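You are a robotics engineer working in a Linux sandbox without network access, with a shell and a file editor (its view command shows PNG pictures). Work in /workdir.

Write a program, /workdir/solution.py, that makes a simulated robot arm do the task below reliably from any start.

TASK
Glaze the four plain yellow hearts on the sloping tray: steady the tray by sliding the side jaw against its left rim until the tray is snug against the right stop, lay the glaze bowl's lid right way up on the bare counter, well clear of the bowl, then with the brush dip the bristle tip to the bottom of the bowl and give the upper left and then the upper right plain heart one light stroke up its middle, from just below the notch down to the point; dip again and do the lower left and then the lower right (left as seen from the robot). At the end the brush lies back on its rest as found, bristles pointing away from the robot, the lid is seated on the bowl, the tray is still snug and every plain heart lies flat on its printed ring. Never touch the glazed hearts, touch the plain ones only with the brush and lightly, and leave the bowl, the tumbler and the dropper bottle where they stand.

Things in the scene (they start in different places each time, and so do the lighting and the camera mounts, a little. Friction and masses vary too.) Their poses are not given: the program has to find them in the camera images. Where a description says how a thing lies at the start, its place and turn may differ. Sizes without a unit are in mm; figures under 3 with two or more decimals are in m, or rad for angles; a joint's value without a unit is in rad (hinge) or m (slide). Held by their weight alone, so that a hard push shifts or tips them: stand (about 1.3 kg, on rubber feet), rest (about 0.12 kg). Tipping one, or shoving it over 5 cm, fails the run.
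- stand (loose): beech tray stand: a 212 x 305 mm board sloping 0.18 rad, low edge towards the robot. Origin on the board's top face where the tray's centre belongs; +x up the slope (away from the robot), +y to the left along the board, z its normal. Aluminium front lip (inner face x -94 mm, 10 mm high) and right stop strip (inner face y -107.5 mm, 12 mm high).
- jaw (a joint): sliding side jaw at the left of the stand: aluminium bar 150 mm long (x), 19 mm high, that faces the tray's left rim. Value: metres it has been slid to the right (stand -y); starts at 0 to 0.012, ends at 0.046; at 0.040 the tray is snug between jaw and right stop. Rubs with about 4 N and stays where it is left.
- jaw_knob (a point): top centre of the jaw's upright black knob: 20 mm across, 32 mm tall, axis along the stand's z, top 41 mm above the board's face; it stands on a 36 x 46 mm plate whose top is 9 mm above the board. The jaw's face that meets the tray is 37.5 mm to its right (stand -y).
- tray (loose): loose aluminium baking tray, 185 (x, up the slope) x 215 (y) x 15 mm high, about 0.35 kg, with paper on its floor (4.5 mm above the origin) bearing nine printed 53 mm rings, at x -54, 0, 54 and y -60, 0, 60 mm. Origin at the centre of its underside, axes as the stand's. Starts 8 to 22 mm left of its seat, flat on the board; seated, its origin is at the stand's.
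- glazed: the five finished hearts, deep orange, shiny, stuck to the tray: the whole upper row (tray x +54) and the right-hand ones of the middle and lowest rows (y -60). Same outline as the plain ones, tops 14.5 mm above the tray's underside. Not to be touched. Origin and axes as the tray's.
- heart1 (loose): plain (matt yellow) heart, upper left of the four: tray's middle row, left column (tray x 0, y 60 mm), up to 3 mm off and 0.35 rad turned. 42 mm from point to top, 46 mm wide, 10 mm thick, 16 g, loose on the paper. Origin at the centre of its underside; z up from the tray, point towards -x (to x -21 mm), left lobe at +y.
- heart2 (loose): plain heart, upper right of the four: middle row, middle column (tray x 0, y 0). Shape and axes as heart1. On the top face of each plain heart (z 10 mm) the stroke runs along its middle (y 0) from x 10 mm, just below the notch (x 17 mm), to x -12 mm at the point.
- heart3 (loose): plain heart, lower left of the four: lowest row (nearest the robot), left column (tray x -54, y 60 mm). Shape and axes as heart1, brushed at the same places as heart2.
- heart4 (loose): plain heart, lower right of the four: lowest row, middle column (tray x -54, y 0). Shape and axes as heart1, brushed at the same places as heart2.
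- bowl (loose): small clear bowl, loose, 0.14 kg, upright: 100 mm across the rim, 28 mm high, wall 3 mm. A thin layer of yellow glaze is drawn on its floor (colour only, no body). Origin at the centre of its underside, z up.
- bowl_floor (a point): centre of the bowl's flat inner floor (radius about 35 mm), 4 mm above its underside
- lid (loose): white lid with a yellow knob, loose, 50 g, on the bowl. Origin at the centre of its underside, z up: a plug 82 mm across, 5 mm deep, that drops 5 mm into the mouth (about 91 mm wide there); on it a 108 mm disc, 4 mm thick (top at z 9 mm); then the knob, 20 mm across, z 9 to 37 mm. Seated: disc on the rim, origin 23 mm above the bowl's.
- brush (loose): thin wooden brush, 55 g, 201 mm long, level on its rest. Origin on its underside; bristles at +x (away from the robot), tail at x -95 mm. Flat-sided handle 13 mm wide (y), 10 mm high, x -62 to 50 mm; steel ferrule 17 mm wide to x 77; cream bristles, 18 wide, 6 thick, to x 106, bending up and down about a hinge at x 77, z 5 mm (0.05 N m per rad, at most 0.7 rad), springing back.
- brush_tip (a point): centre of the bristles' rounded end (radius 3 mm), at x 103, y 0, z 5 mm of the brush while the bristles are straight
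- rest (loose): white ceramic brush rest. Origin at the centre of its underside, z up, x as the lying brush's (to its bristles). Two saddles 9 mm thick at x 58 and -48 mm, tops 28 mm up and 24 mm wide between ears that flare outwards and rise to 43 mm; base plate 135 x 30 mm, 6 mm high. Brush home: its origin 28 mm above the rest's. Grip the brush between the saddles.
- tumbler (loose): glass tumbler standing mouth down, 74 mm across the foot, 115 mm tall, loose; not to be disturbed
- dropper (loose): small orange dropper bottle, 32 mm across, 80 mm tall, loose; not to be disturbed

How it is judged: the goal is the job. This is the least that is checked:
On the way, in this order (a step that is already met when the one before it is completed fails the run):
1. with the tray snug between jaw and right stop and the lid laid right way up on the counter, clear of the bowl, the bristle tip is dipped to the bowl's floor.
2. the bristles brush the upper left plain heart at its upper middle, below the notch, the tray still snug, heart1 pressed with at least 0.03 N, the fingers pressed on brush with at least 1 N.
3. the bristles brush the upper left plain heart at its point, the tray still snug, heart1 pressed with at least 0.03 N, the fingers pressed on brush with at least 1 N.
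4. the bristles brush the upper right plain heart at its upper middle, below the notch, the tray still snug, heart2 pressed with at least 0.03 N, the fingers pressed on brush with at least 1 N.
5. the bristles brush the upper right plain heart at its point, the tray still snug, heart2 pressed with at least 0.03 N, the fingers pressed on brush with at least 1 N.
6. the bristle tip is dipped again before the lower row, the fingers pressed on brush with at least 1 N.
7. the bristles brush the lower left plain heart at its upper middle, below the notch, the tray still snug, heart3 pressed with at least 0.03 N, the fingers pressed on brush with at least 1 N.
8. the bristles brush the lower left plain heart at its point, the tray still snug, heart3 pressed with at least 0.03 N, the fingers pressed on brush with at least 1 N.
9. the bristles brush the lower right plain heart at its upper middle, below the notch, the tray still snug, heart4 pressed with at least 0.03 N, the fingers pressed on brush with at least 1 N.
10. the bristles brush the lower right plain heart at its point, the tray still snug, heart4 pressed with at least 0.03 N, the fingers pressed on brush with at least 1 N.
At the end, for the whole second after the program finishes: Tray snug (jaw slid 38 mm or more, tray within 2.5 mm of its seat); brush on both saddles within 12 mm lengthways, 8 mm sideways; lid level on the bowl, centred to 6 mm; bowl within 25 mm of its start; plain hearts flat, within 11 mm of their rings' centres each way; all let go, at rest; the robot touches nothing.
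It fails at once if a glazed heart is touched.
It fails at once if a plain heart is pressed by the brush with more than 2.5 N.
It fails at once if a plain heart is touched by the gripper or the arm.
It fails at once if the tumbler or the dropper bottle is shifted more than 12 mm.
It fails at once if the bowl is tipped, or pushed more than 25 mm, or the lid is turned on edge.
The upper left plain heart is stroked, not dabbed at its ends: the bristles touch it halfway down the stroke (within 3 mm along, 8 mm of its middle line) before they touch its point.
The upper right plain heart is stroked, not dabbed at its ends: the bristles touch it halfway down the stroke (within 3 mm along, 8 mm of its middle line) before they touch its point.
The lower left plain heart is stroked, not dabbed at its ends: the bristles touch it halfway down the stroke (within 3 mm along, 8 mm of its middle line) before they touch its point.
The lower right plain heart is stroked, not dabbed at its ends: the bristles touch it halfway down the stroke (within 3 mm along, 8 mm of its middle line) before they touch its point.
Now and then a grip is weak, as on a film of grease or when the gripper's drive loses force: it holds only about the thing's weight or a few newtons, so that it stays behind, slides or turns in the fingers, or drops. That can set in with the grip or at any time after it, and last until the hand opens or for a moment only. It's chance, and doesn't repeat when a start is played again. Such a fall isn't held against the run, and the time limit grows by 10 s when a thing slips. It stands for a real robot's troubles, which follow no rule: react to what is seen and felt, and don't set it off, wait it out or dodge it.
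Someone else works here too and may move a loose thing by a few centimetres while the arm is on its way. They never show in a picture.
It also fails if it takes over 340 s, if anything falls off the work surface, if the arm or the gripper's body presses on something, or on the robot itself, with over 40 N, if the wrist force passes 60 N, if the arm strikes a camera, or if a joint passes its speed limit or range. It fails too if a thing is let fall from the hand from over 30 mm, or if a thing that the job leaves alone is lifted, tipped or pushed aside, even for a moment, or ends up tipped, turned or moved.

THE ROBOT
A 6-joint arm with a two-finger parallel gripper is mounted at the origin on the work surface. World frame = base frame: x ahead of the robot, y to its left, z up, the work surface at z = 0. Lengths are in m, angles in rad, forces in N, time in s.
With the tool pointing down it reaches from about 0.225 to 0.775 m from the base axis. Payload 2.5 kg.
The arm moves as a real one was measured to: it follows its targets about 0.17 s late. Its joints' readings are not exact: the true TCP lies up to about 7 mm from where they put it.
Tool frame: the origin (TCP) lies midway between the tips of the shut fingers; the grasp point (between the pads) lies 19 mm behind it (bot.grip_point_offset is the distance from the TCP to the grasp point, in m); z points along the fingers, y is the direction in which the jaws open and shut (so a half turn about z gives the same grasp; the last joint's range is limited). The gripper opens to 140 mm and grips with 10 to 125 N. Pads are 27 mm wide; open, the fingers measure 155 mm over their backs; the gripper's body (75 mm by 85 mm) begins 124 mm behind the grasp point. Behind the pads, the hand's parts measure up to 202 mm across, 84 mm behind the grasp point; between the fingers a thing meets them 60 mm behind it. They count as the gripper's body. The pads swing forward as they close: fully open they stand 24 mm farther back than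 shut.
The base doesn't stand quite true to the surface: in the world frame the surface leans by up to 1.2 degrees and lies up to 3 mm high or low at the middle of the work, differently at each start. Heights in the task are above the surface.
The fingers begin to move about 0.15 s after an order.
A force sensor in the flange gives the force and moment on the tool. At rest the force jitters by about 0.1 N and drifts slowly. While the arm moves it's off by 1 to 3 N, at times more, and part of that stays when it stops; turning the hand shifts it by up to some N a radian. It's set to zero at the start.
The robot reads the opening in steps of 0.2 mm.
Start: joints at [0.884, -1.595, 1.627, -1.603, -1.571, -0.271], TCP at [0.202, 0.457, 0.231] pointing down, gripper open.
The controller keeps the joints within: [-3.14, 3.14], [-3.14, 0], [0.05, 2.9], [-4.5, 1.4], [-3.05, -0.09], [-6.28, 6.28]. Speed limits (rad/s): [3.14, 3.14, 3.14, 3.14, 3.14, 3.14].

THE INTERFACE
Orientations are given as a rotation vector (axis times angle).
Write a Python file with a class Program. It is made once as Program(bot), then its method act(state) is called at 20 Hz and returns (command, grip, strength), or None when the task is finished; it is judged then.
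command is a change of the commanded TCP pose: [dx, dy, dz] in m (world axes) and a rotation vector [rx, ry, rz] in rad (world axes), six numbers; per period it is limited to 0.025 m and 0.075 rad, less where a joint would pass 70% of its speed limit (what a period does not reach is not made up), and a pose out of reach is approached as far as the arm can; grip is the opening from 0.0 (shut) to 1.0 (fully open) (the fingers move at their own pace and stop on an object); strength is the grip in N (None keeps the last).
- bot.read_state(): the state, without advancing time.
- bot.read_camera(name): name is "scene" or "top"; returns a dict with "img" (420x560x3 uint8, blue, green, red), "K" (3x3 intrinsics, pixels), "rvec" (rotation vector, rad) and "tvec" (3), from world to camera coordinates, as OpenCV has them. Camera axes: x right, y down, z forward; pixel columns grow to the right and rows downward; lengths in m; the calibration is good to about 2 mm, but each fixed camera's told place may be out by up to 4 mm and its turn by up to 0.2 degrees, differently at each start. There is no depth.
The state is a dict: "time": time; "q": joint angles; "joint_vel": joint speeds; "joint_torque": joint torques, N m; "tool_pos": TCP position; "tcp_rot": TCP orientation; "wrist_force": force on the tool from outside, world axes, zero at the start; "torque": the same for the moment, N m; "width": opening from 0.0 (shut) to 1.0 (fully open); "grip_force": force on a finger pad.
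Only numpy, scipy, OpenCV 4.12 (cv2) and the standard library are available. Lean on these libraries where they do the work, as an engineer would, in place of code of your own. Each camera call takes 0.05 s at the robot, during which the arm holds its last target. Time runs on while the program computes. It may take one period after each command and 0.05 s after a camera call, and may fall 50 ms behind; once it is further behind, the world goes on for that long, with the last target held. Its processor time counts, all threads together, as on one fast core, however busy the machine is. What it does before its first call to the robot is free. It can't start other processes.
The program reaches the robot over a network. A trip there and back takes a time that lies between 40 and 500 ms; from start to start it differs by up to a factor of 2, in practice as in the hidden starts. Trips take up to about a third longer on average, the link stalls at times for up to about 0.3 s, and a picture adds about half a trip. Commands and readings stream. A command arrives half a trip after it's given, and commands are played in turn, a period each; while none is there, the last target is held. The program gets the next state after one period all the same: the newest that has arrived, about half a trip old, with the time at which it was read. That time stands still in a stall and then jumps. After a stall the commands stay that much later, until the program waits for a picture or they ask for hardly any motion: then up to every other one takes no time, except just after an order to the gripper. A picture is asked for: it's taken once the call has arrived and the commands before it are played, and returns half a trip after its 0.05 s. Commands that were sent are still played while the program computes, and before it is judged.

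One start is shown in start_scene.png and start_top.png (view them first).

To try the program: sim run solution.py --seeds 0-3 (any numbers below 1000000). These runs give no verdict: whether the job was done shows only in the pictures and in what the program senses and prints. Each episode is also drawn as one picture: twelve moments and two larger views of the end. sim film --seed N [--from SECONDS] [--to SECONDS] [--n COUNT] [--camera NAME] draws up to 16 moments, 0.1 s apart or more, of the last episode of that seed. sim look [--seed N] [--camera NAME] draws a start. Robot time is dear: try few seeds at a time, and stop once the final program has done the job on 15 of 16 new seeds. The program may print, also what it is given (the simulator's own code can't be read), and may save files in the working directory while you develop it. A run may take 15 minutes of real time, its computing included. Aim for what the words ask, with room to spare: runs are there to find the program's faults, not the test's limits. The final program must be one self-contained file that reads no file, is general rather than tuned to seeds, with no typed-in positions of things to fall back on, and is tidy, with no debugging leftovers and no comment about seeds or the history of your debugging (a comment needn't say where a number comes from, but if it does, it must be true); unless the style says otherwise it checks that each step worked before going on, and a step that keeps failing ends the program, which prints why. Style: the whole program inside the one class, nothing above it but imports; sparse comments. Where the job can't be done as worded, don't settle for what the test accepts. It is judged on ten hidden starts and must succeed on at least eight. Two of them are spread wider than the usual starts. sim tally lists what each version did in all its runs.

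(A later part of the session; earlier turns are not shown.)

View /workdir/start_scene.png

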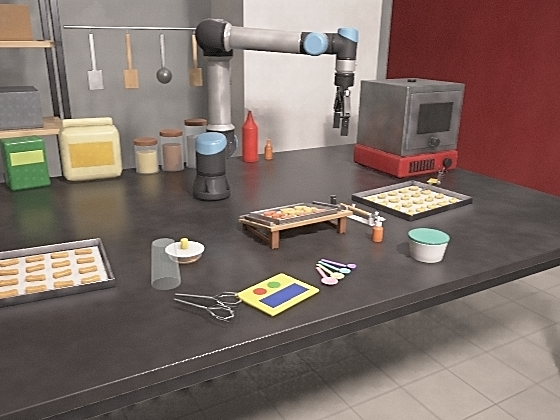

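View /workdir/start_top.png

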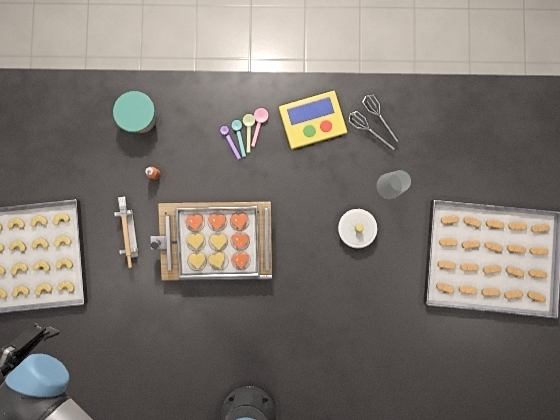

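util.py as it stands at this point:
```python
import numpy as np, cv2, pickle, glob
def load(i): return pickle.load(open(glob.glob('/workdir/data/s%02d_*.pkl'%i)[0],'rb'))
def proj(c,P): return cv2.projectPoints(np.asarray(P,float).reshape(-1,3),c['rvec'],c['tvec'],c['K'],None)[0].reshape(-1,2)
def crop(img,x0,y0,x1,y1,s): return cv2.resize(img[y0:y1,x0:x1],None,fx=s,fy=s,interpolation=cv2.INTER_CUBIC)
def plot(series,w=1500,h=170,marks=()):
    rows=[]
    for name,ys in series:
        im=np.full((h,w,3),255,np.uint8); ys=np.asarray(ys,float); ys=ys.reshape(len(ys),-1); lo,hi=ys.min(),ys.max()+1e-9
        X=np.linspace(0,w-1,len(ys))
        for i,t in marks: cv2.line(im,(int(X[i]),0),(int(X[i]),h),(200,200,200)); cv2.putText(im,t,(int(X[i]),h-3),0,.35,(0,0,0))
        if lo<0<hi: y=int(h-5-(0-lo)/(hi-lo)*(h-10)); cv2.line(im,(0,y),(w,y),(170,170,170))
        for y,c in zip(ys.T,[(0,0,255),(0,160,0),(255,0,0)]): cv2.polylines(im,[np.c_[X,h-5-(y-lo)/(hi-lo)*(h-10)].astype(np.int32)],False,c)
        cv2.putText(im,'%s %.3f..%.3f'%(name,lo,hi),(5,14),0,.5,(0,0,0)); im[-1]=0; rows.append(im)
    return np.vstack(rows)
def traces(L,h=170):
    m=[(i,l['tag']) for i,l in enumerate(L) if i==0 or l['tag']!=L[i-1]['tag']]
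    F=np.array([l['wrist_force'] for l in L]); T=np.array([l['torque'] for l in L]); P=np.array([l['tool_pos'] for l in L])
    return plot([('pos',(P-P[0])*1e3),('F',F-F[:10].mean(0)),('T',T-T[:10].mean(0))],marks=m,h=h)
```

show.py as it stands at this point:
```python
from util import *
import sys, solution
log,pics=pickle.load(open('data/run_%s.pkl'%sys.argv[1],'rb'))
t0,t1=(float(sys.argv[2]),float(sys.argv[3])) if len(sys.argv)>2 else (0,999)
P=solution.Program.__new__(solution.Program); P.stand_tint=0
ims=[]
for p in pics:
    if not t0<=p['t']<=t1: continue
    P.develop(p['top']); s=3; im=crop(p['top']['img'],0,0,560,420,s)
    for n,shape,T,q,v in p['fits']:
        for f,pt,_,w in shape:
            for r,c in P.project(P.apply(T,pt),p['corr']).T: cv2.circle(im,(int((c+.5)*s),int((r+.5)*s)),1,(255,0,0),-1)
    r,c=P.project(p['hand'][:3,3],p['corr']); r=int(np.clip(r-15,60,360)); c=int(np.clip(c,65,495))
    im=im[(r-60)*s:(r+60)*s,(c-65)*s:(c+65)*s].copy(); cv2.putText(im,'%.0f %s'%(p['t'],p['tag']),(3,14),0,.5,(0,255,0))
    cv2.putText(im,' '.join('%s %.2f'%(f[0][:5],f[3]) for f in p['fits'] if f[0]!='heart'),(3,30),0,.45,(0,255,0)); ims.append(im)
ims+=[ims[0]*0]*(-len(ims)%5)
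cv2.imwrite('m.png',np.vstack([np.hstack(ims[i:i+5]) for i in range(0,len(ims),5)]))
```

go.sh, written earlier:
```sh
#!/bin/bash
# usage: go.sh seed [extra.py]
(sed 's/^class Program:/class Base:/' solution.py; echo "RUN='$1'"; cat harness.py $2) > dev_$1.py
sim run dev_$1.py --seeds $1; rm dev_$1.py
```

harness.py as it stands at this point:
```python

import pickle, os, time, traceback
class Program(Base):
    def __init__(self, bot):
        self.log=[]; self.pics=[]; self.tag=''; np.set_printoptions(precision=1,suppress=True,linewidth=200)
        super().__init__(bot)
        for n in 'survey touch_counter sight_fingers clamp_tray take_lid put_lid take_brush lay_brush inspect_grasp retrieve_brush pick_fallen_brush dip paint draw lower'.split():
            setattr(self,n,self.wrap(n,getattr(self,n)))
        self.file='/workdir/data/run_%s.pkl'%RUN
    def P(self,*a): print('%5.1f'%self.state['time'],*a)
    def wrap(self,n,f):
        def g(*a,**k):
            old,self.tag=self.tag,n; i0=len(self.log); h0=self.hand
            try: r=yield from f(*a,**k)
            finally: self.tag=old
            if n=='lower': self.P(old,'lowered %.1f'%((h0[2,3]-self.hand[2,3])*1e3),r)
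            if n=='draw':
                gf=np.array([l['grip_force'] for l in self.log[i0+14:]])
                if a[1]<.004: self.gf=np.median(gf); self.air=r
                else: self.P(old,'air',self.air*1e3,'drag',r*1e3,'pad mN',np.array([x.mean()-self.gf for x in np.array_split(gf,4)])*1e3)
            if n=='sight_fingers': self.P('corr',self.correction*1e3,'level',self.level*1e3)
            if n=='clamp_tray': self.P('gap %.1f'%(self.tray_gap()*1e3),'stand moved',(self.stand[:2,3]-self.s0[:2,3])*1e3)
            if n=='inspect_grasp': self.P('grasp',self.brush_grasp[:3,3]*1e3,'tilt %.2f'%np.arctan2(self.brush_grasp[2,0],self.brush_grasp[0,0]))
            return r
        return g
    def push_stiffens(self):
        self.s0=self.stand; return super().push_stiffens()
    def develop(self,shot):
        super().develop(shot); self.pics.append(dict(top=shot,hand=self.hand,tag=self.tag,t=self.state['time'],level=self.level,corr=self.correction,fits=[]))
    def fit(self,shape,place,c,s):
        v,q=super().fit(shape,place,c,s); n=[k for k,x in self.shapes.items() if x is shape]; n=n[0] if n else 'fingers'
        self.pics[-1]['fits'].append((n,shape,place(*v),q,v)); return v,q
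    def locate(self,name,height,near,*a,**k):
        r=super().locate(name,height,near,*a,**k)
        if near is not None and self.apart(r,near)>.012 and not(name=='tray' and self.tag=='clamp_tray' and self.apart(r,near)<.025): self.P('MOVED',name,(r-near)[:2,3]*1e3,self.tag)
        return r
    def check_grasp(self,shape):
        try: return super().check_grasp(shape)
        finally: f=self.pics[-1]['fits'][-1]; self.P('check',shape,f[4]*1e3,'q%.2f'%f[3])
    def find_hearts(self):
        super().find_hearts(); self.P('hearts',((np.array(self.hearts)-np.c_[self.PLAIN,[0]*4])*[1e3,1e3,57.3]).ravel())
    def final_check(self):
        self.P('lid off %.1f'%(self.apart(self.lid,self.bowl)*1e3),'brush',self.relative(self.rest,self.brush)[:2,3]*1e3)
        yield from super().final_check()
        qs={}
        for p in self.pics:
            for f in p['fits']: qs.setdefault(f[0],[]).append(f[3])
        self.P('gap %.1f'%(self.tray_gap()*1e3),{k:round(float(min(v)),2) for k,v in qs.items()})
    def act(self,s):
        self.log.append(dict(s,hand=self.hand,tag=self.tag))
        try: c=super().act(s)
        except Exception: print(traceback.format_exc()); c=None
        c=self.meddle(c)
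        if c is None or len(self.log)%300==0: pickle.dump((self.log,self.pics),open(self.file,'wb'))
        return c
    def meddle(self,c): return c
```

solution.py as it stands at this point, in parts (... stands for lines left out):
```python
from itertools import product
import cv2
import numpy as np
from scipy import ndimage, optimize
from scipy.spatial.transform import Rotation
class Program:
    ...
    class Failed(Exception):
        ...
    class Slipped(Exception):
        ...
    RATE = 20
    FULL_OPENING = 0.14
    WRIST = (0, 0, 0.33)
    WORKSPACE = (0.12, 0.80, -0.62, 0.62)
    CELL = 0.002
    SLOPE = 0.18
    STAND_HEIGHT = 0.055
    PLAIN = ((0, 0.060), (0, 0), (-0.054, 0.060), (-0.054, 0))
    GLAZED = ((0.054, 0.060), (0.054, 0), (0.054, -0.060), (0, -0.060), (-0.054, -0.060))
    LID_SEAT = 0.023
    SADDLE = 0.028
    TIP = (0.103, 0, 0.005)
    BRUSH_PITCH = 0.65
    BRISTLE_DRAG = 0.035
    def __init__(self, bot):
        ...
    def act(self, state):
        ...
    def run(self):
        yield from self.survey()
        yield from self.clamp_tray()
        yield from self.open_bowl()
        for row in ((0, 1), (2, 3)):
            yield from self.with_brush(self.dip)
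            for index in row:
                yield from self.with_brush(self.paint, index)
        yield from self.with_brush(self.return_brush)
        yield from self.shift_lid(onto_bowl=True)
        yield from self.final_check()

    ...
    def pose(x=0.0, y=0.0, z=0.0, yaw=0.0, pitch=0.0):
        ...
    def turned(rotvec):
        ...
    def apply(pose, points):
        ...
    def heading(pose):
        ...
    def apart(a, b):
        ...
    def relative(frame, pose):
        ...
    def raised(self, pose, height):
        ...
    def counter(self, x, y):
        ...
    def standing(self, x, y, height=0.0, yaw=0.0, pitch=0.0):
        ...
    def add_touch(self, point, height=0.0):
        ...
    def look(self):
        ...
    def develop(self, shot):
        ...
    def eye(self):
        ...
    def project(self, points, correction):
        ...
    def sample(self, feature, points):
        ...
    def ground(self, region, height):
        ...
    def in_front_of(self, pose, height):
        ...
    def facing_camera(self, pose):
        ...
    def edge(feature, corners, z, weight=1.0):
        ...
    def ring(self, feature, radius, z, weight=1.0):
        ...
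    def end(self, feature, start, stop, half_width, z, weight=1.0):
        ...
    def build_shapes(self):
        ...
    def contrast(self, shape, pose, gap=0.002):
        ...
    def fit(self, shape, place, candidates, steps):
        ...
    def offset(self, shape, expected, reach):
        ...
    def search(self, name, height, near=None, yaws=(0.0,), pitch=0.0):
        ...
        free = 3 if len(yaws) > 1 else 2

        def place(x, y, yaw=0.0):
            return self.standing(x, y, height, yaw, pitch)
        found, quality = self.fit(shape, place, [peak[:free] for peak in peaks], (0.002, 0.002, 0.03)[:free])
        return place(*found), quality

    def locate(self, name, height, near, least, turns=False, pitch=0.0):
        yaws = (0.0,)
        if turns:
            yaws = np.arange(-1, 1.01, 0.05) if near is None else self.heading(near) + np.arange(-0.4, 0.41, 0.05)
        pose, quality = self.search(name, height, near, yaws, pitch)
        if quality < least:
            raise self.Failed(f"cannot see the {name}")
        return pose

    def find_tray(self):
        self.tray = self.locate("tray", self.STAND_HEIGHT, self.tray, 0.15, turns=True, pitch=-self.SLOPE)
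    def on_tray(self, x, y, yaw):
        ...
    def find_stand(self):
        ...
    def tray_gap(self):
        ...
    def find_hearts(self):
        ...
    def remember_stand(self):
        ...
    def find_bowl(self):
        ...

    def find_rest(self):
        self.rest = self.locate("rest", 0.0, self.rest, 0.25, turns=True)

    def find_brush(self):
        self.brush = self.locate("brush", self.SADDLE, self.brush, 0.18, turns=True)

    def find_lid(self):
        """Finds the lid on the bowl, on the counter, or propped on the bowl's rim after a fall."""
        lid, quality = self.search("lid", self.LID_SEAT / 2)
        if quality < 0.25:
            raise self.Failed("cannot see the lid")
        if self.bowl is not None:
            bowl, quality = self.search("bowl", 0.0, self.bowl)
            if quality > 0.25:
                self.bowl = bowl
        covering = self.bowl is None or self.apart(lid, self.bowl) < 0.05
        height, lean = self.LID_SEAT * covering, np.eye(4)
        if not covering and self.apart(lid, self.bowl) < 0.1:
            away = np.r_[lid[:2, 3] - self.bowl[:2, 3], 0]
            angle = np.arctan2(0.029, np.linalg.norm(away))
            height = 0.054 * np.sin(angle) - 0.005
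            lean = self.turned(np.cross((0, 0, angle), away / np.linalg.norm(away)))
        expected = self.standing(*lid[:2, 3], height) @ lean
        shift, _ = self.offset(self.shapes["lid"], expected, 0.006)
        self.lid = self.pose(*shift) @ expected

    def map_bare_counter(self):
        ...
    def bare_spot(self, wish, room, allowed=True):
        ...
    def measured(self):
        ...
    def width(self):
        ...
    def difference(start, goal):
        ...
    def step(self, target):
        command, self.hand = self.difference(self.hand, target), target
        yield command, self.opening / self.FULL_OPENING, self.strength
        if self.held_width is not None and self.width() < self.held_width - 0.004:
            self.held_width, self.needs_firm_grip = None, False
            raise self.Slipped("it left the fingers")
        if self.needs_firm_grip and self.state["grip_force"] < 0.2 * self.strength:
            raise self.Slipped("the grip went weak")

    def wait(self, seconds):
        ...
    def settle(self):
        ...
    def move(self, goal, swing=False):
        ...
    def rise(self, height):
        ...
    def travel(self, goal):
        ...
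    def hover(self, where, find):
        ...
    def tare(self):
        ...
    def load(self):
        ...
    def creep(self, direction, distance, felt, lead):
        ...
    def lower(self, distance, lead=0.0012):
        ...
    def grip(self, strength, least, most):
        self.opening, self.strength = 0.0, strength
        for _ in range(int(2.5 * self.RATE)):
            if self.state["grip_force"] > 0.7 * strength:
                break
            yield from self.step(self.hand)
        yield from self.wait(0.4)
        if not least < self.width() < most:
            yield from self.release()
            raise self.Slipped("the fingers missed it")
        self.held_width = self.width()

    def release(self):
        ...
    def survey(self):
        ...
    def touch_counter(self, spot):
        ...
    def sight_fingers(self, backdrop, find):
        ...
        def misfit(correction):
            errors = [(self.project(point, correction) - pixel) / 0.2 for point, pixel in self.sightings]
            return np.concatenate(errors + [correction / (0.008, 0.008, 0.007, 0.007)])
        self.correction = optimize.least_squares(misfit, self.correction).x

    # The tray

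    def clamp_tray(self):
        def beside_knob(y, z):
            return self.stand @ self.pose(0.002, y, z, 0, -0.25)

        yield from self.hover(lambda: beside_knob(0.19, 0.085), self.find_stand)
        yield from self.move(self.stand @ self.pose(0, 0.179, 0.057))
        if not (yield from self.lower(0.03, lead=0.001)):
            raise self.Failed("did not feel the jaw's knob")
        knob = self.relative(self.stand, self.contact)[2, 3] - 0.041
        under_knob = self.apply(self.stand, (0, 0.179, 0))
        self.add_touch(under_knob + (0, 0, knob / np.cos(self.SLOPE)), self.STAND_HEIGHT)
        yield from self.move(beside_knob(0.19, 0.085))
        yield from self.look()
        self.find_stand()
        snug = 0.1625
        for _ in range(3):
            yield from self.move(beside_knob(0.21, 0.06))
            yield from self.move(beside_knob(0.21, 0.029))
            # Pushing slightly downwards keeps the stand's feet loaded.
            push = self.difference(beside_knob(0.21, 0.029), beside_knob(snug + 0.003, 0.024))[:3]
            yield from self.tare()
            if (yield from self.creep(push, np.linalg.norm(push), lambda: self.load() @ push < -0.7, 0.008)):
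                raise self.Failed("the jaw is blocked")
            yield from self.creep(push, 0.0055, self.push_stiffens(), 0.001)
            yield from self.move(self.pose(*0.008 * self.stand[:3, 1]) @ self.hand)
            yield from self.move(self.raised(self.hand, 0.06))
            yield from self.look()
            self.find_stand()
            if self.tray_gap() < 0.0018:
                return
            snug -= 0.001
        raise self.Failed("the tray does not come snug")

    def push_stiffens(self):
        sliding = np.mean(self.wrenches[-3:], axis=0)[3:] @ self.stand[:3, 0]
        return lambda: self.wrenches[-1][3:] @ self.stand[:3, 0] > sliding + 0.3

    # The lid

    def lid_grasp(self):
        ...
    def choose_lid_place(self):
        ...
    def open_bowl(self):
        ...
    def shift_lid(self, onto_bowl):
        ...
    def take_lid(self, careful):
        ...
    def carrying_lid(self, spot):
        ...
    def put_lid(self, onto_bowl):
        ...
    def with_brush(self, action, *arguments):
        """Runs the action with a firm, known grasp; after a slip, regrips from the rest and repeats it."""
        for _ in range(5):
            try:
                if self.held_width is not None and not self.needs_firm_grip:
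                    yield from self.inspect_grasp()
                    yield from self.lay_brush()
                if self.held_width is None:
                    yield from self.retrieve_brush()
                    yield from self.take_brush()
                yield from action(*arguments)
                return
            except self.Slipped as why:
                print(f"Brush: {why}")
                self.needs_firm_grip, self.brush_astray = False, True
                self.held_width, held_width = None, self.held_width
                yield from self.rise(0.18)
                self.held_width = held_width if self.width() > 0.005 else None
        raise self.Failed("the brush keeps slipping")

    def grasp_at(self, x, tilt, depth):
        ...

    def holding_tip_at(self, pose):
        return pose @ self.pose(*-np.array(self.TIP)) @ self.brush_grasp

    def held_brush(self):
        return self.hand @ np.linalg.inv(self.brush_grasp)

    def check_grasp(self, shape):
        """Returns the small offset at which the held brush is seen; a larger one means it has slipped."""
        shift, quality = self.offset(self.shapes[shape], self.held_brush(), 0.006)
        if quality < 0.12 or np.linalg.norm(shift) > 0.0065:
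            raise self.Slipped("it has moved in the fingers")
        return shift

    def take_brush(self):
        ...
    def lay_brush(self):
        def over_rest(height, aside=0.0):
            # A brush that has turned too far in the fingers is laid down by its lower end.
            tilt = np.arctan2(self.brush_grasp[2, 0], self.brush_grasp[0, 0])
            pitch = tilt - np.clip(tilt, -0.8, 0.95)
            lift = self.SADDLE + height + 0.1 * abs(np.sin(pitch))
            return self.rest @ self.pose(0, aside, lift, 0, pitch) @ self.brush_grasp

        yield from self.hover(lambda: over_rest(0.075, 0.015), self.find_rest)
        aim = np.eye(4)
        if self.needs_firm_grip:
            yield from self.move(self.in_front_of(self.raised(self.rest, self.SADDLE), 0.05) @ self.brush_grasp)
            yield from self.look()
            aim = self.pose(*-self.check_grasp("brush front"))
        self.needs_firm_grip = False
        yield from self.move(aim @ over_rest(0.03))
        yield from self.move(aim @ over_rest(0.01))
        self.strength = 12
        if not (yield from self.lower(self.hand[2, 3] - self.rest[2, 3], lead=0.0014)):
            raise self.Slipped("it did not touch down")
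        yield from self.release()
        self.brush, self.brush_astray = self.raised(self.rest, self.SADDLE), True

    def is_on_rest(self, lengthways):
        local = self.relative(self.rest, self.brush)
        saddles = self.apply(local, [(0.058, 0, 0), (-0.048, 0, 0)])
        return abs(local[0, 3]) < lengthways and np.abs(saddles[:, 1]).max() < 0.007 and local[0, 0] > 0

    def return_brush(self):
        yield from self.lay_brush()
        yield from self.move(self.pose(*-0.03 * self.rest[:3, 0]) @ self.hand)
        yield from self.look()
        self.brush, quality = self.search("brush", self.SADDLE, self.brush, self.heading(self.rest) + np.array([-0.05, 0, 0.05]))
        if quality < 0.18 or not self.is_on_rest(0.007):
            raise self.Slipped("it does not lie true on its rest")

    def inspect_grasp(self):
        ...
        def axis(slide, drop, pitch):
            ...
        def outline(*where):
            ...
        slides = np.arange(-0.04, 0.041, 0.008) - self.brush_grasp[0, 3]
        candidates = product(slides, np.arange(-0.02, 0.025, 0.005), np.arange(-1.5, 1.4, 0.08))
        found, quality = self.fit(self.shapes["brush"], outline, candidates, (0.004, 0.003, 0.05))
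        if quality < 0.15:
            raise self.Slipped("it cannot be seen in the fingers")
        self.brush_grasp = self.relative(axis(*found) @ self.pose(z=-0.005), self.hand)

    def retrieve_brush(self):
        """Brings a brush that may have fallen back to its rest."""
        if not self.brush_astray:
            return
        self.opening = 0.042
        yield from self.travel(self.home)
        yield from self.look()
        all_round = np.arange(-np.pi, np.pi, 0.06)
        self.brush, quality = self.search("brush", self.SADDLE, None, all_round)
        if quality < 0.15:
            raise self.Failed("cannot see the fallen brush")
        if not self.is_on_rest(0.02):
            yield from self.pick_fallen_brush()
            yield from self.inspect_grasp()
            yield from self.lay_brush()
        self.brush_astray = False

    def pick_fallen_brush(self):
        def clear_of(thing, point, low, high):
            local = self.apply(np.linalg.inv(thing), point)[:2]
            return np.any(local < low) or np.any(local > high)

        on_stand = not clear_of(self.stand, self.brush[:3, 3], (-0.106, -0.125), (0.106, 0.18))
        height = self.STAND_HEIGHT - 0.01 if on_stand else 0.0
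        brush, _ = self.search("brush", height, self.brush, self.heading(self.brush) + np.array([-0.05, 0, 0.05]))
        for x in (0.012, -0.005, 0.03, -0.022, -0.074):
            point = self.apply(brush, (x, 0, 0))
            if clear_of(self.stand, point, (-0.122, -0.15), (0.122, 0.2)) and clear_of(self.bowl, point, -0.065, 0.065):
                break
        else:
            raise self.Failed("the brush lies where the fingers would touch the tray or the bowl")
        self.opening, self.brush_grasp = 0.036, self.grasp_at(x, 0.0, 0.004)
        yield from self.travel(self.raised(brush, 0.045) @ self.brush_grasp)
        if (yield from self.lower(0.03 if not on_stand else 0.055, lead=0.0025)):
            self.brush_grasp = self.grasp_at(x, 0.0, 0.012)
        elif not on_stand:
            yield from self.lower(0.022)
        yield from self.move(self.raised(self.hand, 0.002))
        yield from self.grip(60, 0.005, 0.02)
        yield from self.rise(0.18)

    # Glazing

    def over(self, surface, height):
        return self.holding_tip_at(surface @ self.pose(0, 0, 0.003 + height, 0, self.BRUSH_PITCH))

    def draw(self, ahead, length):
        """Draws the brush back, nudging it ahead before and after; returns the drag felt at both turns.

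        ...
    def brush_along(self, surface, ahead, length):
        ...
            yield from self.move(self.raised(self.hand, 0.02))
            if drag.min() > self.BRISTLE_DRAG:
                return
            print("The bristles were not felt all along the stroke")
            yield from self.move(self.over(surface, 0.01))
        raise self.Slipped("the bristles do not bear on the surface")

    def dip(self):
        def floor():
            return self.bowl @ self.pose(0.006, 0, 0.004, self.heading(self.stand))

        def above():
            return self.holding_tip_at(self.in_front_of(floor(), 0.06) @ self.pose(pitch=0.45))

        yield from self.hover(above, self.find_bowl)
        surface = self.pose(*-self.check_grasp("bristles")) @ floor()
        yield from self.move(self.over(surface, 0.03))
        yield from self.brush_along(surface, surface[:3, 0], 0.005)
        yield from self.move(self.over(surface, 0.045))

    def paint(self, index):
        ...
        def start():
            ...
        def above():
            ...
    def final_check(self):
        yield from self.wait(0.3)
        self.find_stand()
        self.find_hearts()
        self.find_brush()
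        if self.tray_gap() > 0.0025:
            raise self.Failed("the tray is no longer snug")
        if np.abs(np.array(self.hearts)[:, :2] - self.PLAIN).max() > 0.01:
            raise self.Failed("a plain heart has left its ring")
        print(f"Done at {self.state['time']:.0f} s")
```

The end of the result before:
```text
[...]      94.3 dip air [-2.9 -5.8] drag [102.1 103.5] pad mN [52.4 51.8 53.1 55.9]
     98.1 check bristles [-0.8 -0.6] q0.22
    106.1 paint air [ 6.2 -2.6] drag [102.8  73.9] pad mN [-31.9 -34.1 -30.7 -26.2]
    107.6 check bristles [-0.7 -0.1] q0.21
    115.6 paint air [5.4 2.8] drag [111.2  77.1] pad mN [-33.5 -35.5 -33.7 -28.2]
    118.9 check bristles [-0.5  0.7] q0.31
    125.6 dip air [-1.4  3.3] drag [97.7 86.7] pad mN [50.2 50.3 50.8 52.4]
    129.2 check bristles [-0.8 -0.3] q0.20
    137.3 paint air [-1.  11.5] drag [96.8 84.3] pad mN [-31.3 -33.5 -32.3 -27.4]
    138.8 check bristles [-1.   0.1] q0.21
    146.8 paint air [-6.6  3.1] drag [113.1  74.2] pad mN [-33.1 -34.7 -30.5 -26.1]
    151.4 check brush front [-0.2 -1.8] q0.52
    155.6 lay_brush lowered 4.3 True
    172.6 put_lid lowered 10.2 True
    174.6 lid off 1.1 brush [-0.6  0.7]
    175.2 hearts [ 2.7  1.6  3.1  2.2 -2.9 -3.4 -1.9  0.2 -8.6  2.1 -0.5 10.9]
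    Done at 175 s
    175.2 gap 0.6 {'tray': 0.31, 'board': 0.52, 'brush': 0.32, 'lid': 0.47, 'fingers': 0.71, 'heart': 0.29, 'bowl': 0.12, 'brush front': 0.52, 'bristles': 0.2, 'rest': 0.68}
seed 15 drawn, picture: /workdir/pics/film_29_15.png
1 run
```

```bash
cd /workdir; python3 -c "
from util import *
o=[]
for s,a,b in((13,150,161),(15,152,158),(1,174,182)):
  log,pics=pickle.load(open('data/run_%d.pkl'%s,'rb'))
  L=[l for l in log if a<l['time']<b]
  m=[(i,l['tag']) for i,l in enumerate(L) if i==0 or l['tag']!=L[i-1]['tag']]
  F=np.array([l['wrist_force'] for l in L]); T=np.array([l['torque'] for l in L]); P=np.array([l['tool_pos'] for l in L])
  o.append(plot([('z',np.clip(P[:,2:],0,.05)*1e3),('F',F-np.median(F,0)),('T',T-np.median(T,0)),('grip',[[l['grip_force'],l['width']*140] for l in L])],w=1400,marks=m,h=120))
cv2.imwrite('m2.png',np.vstack(o))
"; python3 show.py 13 70 170
```

View /workdir/m2.png

View /workdir/m.png

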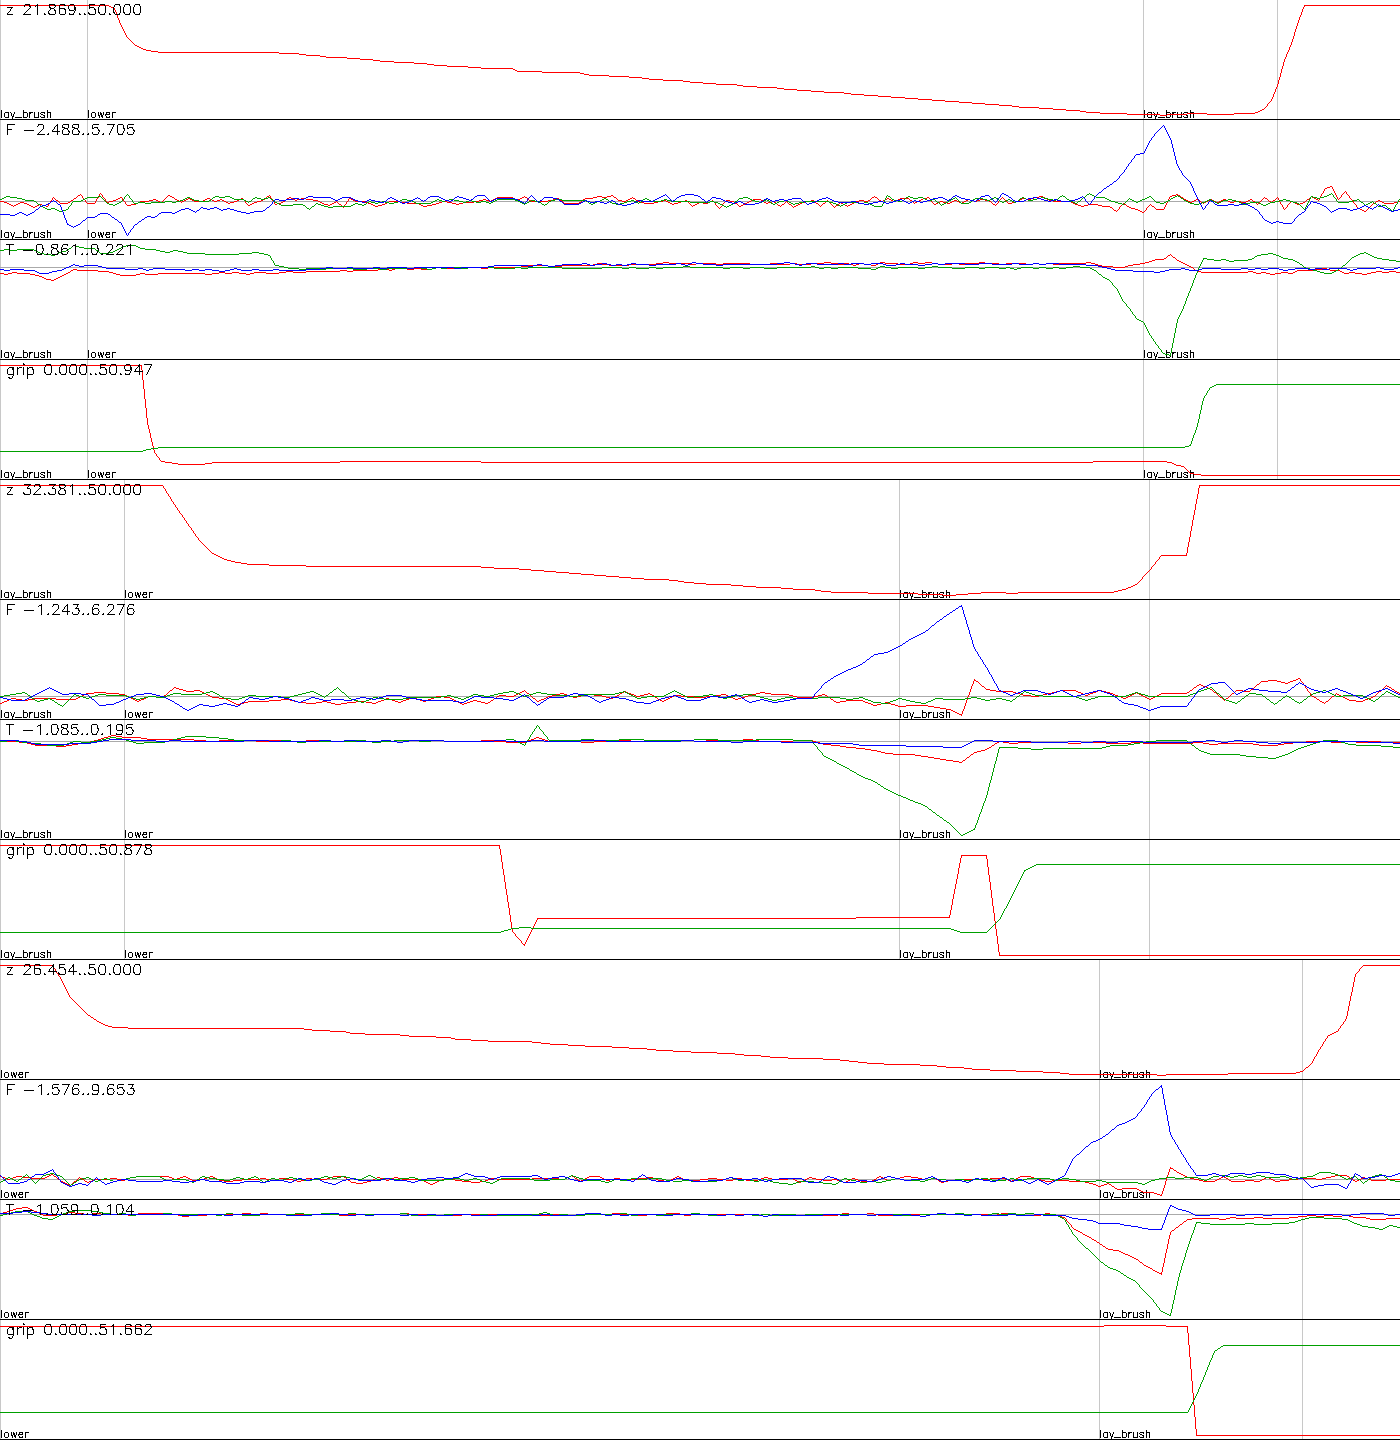

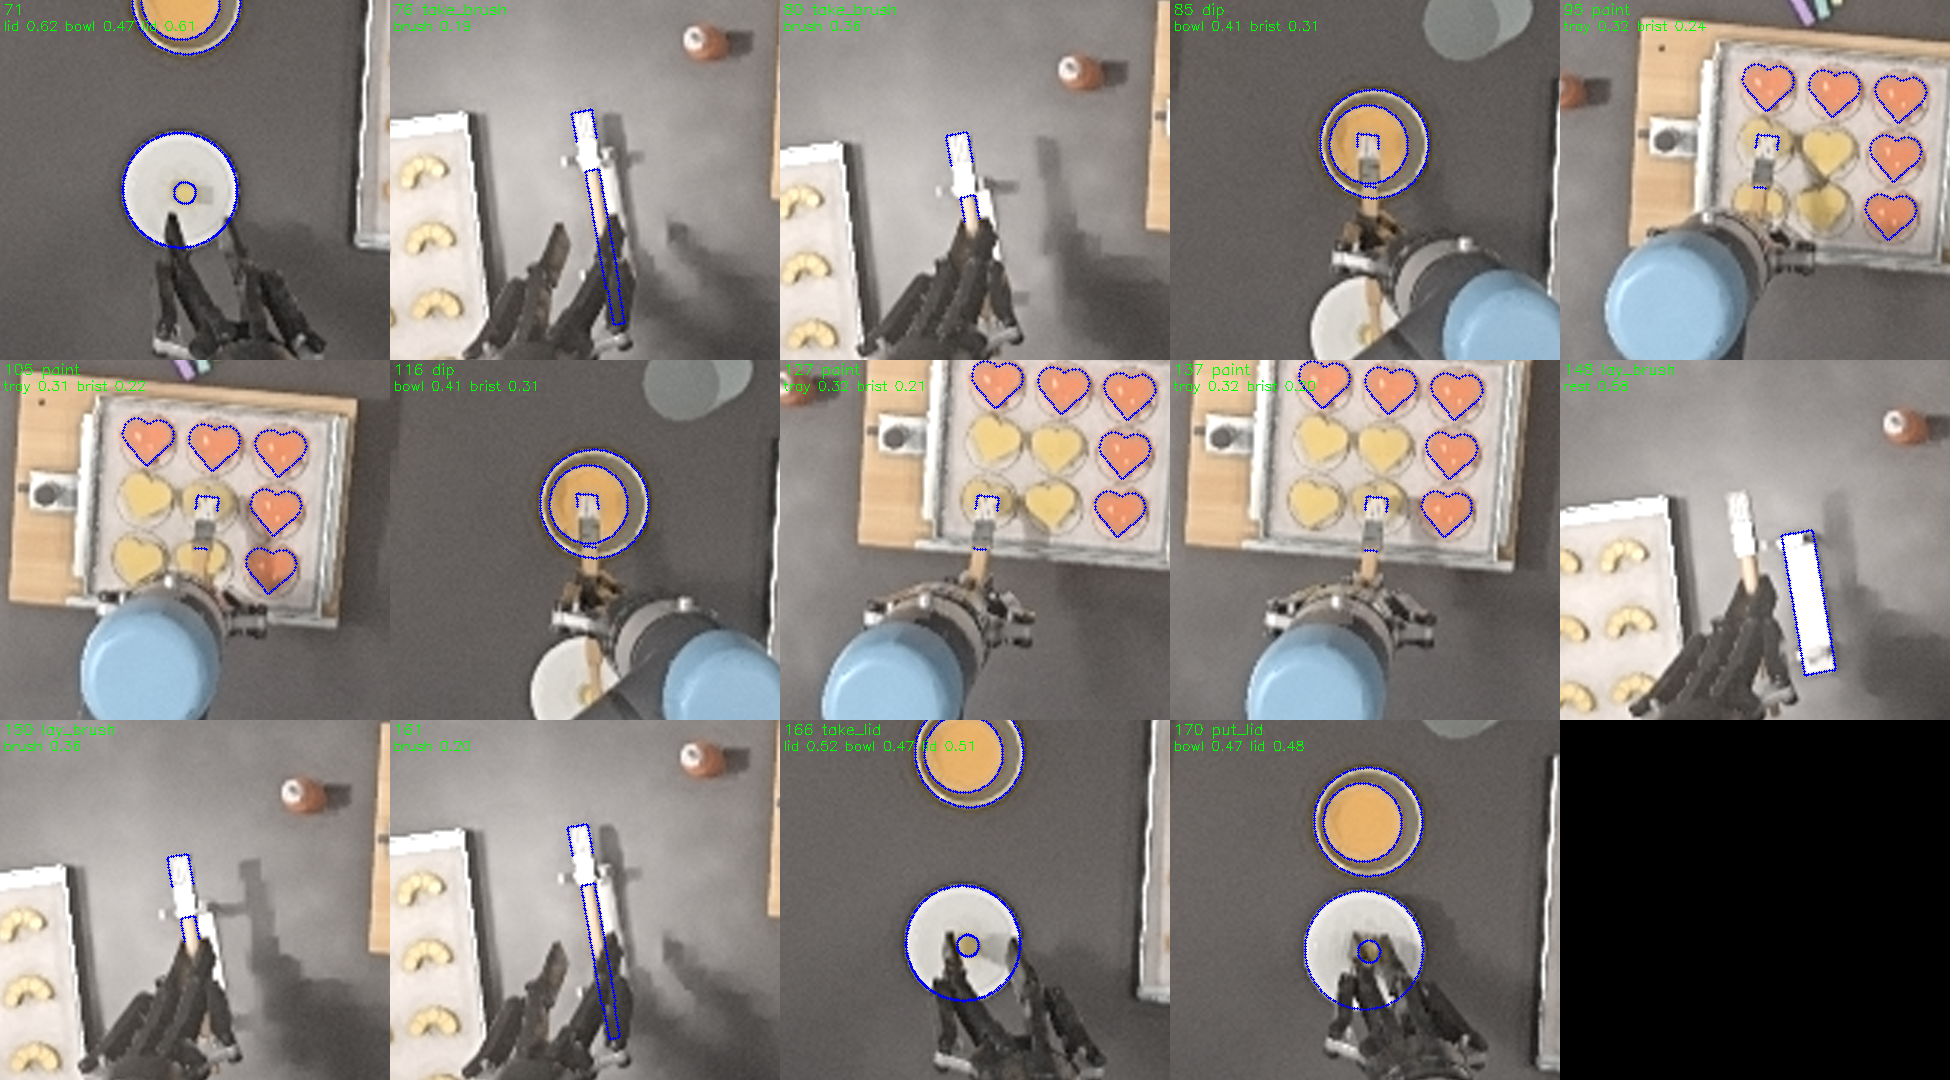

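```bash
cd /workdir; python3 - <<'E'
s=open('solution.py').read()
def rep(a,b):
    global s
    assert s.count(a)==1,(s.count(a),a); s=s.replace(a,b)
rep("        self.strength = 12\n","")
rep('''self.state["grip_force"] < 0.2 * self.strength:''','''self.state["grip_force"] < 0.5 * self.strength:''')
rep('''        if not least < self.width() < most:
            yield from self.release()
            raise self.Slipped("the fingers missed it")''','''        if not least < self.width() < most or self.state["grip_force"] < 0.5 * strength:
            yield from self.release()
            raise self.Slipped("the fingers got no firm hold")''')
rep('''self.brush, 0.18, turns=True)''','''self.brush, 0.12, turns=True)''')
a=s.index("    def clamp_tray"); b=s.index("        snug = 0.1625")
s=s[:a]+'''    def beside_knob(self, y, z):
        return self.stand @ self.pose(0.002, y, z, 0, -0.25)

    def touch_knob(self):
        for _ in range(3):
            yield from self.hover(lambda: self.beside_knob(0.19, 0.085), self.find_stand)
            stand = self.stand
            yield from self.move(stand @ self.pose(0, 0.179, 0.057))
            felt = yield from self.lower(0.03, lead=0.001)
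            yield from self.move(self.beside_knob(0.19, 0.085))
            yield from self.look()
            self.find_stand()
            if felt and self.apart(stand, self.stand) < 0.005:
                excess = self.relative(stand, self.contact)[2, 3] - 0.041
                board = self.apply(stand, (0, 0.179, 0)) + (0, 0, excess / np.cos(self.SLOPE))
                self.add_touch(board, self.STAND_HEIGHT)
                self.find_stand()
                return
        raise self.Failed("did not feel the jaw's knob")

    def clamp_tray(self):
'''+s[b:]
a=s.index("        snug = 0.1625"); b=s.index("    def push_stiffens")
s=s[:a]+s[a:b].replace("(beside_knob","(self.beside_knob").replace(" beside_knob"," self.beside_knob")+s[b:]
rep("        yield from self.clamp_tray()","        yield from self.touch_knob()\n        yield from self.clamp_tray()")
rep('''        self.brush, self.brush_astray = self.raised(self.rest, self.SADDLE), True
''','''        yield from self.move(self.pose(*-0.03 * self.rest[:3, 0]) @ self.hand)
        yield from self.look()
        self.brush, quality = self.search("brush", self.SADDLE, self.rest, self.yaws_near(self.rest))
        self.brush_astray = quality < 0.12 or not self.is_on_rest(0.02)
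''')
a=s.index("        yield from self.move(self.pose(*-0.03",s.index("    def return_brush")); b=s.index('            raise self.Slipped("it does not lie true')
s=s[:a]+"        if self.brush_astray or not self.is_on_rest(0.007):\n"+s[b:]
rep('''    def locate(self, name, height, near, least, turns=False, pitch=0.0):
        yaws = (0.0,)
        if turns:
            yaws = np.arange(-1, 1.01, 0.05) if near is None else self.heading(near) + np.arange(-0.4, 0.41, 0.05)
        pose, quality = self.search(name, height, near, yaws, pitch)
''','''    def yaws_near(self, pose):
        return np.arange(-1, 1.01, 0.05) if pose is None else self.heading(pose) + np.arange(-0.4, 0.41, 0.05)

    def locate(self, name, height, near, least, turns=False, pitch=0.0):
        pose, quality = self.search(name, height, near, self.yaws_near(near) if turns else (0.0,), pitch)
''')
a=s.index("    def retrieve_brush"); b=s.index("    # Glazing")
s=s[:a]+'''    def retrieve_brush(self):
        """Brings a brush that may have fallen back to its rest."""
        self.opening = 0.042
        yield from self.travel(self.home)
        yield from self.look()
        self.brush, quality = self.search("brush", self.SADDLE, None, np.arange(-np.pi, np.pi, 0.06))
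        if quality < 0.12:
            raise self.Failed("cannot see the fallen brush")
        self.brush_astray = not self.is_on_rest(0.02)
        if self.brush_astray:
            yield from self.pick_fallen_brush()
            yield from self.inspect_grasp()
            yield from self.lay_brush()
        if self.brush_astray:
            raise self.Slipped("it did not stay on its rest")

    def pick_fallen_brush(self):
        def outside(thing, half_length, half_width, point):
            x, y, _ = np.abs(self.apply(np.linalg.inv(thing), point))
            return np.hypot(max(0, x - half_length), max(0, y - half_width))

        def room(point):
            dishes = [outside(dish, 0, 0, point) - 0.054 for dish in (self.bowl, self.lid)]
            return min(outside(board, 0.106, 0.153, point), *dishes)

        board = self.stand @ self.pose(y=0.0275)
        on_stand = outside(board, 0.106, 0.153, self.brush[:3, 3]) == 0
        height = self.STAND_HEIGHT - 0.01 if on_stand else 0.0
        brush, _ = self.search("brush", height, self.brush, self.yaws_near(self.brush))
        holds = [x for x in (0.012, -0.005, 0.03, -0.022, -0.074) if room(self.apply(brush, (x, 0, 0))) > 0.024]
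        if not holds:
            raise self.Failed("the brush lies where the fingers would touch the tray or the bowl")
        spine = self.apply(brush, [(x, 0, 0) for x in np.arange(-0.09, 0.11, 0.02)])
        propped = any(min(room(point), outside(self.rest, 0.068, 0.022, point)) < 0.015 for point in spine)
        self.opening, self.brush_grasp = 0.036, self.grasp_at(holds[0], 0.0, 0.004)
        grasp, start = brush @ self.brush_grasp, 0.045 if propped and not on_stand else 0.012
        yield from self.travel(self.raised(grasp, 0.05))
        yield from self.move(self.raised(grasp, start))
        if (yield from self.lower(start + 0.008)):
            yield from self.move(self.raised(self.hand, 0.0015))
        yield from self.grip(60, 0.005, 0.02)
        yield from self.rise(0.18)

'''+s[b:]
rep('''                if self.held_width is None:
                    yield from self.retrieve_brush()
                    yield from self.take_brush()
''','''                if self.held_width is None:
                    if self.brush_astray:
                        yield from self.retrieve_brush()
                    yield from self.take_brush()
''')
rep('''        yield from self.hover(above, self.find_bowl)
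''','''        if self.relative(self.stand, self.hand)[1, 3] > 0.15:
            yield from self.pass_in_front_of_stand()
        yield from self.hover(above, self.find_bowl)
''')
rep('''    def dip(self):''','''    def pass_in_front_of_stand(self):
        """Carries the brush across from the rest without taking it over the hearts."""
        front = self.apply(self.stand, [(-0.106, 0.18, 0), (-0.106, -0.125, 0)])[:, 0].min()
        for y in (self.hand[1, 3], self.bowl[1, 3]):
            yield from self.move(self.pose(max(0.3, front - 0.13), y, 0.15, pitch=0.45) @ self.brush_grasp)

    def dip(self):''')
rep('''        if self.tray_gap() > 0.0025:''','''        if not self.is_on_rest(0.01):
            raise self.Failed("the brush is no longer on its rest")
        if self.tray_gap() > 0.0025:''')
open('solution.py','w').write(s)
s=open('harness.py').read()
s=s.replace("sight_fingers clamp_tray","sight_fingers touch_knob pass_in_front_of_stand clamp_tray")
s=s.replace("    def check_grasp","""    def find_lid(self):
        old=self.lid; super().find_lid()
        if old is not None and self.apart(old,self.lid)>.012 and self.tag!='': self.P('LID MOVED',(self.lid-old)[:3,3]*1e3,self.tag)
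    def check_grasp""")
open('harness.py','w').write(s)
E
cat > drop.tmpl <<'E'
    EVENTS=@@
    def meddle(self,c):
        # test only: loosen the fingers for a moment when a condition first holds
        if c is None: return c
        if not hasattr(self,'left'): self.left=0; self.ev=list(self.EVENTS)
        if self.ev and self.held_width is not None and self.left==0 and self.ev[0][0](self):
            _,self.gap,self.left=self.ev.pop(0); self.P('INJECT',self.tag,self.hand[:3,3]*1e3)
        if self.left: self.left-=1; return c[0],self.gap/.14,c[2]
        return c
E
mk(){ python3 -c "import sys;open('drop_$1.py','w').write(open('drop.tmpl').read().replace('@@',sys.argv[1]))" "$2"; }
mk 2 "[(lambda s:s.tag=='pass_in_front_of_stand' and s.hand[1,3]<.05,.017,6),(lambda s:s.tag=='put_lid' and hasattr(s,'air') and s.apart(s.hand,s.bowl)<.075,.026,6)]"
mk 4 "[(lambda s:s.tag=='draw' and s.apart(s.hand,s.stand)<.11,.017,6)]"
for s in 2 4; do ./go.sh $s drop_$s.py > out_$s.txt 2>&1 & done; wait; cat out_{2,4}.txt
```

```text
seed 2: ran (268.3 s, 2.12 s of it while the program computed)
  peaks (forces smoothed over 0.04 s; joint_speed as a share of its limit): {'wrist_N': 28.52, 'joint_speed': 0.66}
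  printed:
     12.6 touch_counter lowered 15.7 True
     15.6 corr [-1.  -0.5 -0.1  0. ] level [ 6.  -2.3  3.6]
     29.2 touch_knob lowered 14.6 True
     45.5 gap -0.1 stand moved [-0.1  0. ]
     64.9 touch_counter lowered 28.9 True
     68.3 corr [-1.9 -1.1  8.6 -2.3] level [ 0.3  7.6 16.1]
     68.3 hearts [ 0.9  0.6 -2.3  0.8 -0.3 15.9  0.5 -0.2 -5.3 -0.1  2.3 -6.7]
     81.0 put_lid lowered 11.4 True
     92.7 check brush front [ 0.4 -0.9] q0.53
     94.8 INJECT pass_in_front_of_stand [342.4  34.5 133.5]
    Brush: the grip went weak
    111.8 pick_fallen_brush lowered 13.5 True
    116.4 grasp [13.6  0.   2.5] tilt 0.01
    127.7 lay_brush lowered 11.9 True
    136.7 check brush front [ 0.3 -1. ] q0.53
    141.5 check bristles [0.7 1.1] q0.34
    148.5 dip air [-0.8  6.1] drag [92.8 85.2] pad mN [49.1 51.4 50.6 52.7]
    152.5 check bristles [-0.2 -0. ] q0.26
    160.8 paint air [ 0.4 -8.8] drag [85. 63.] pad mN [-17.3 -17.4 -15.9 -12.5]
    162.4 check bristles [-0.2  0.5] q0.26
    170.8 paint air [-2.5 -8.2] drag [81.2 55.3] pad mN [-17.3 -17.2 -25.1 -17. ]
    174.0 check bristles [1.  1.3] q0.34
    180.9 dip air [-6.9 -7.7] drag [88.7 74.6] pad mN [50.5 53.2 53.  54.8]
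    184.7 check bristles [-0.5  0.1] q0.24
    193.1 paint air [-3.9  0.8] drag [81.8 56.3] pad mN [-35.3 -37.3 -36.2 -32.2]
    194.8 check bristles [0.  0.8] q0.23
    203.2 paint air [7.8 2.8] drag [75.7 51.6] pad mN [-36.2 -37.8 -36.8 -32.3]
    208.3 check brush front [ 0.6 -0.9] q0.50
    215.4 lay_brush lowered 9.8 True
    227.9 INJECT put_lid [ 379.6 -316.5   65.6]
    Lid: it left the fingers
    240.5 take_lid lowered 10.0 False
    Lid: the fingers got no firm hold
    253.6 take_lid lowered 10.0 False
    263.6 put_lid lowered 10.3 True
    265.8 lid off 0.4 brush [-0.   0.6]
    266.6 hearts [ 1.   0.3 -1.5  0.9 -0.5 15.8  0.7 -0.6 -5.  -0.2  2.5 -7.6]
    Done at 267 s
    266.6 gap 0.4 {'tray': 0.35, 'board': 0.6, 'brush': 0.31, 'lid': 0.37, 'fingers': 0.77, 'heart': 0.33, 'bowl': 0.14, 'brush front': 0.5, 'rest': 0.79, 'bristles': 0.23}
seed 2 drawn, picture: /workdir/pics/film_32_2.png
1 run
seed 4: ran (135.84 s, 2.32 s of it while the program computed)
  peaks (forces smoothed over 0.04 s; joint_speed as a share of its limit): {'wrist_N': 33.11, 'joint_speed': 0.52}
  printed:
     12.5 touch_counter lowered 13.2 True
     15.4 corr [5.4 1.8 0.5 0.4] level [ 6.4 -1.3  7.5]
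     31.0 touch_knob lowered 16.9 True
     46.5 gap 0.8 stand moved [0.2 0.1]
     59.9 touch_counter lowered 15.3 True
     63.2 corr [ 5.5 -0.2 11.4 -6.7] level [12.2 -9.2 -0.6]
     63.2 hearts [ 0.1  2.7 -4.3  1.3  2.4 18.3  2.3 -2.   8.   2.6  0.5  0.6]
     77.2 put_lid lowered 11.7 True
     89.7 check brush front [ 1.  -2.5] q0.53
     96.3 check bristles [1.  0.5] q0.29
    103.4 dip air [  7.6 -10.1] drag [105.5 100.2] pad mN [50.6 53.2 50.9 53.8]
    107.5 check bristles [-0.1 -0.4] q0.21
    108.5 INJECT draw [500.4  94.6 109.5]
    Brush: the grip went weak
    125.8 pick_fallen_brush lowered 14.1 True
    129.8 grasp [11.2  0.   3.2] tilt 0.00
    Stopped at 134 s: cannot see the rest
seed 4 drawn, picture: /workdir/pics/film_33_4.png
1 run
```

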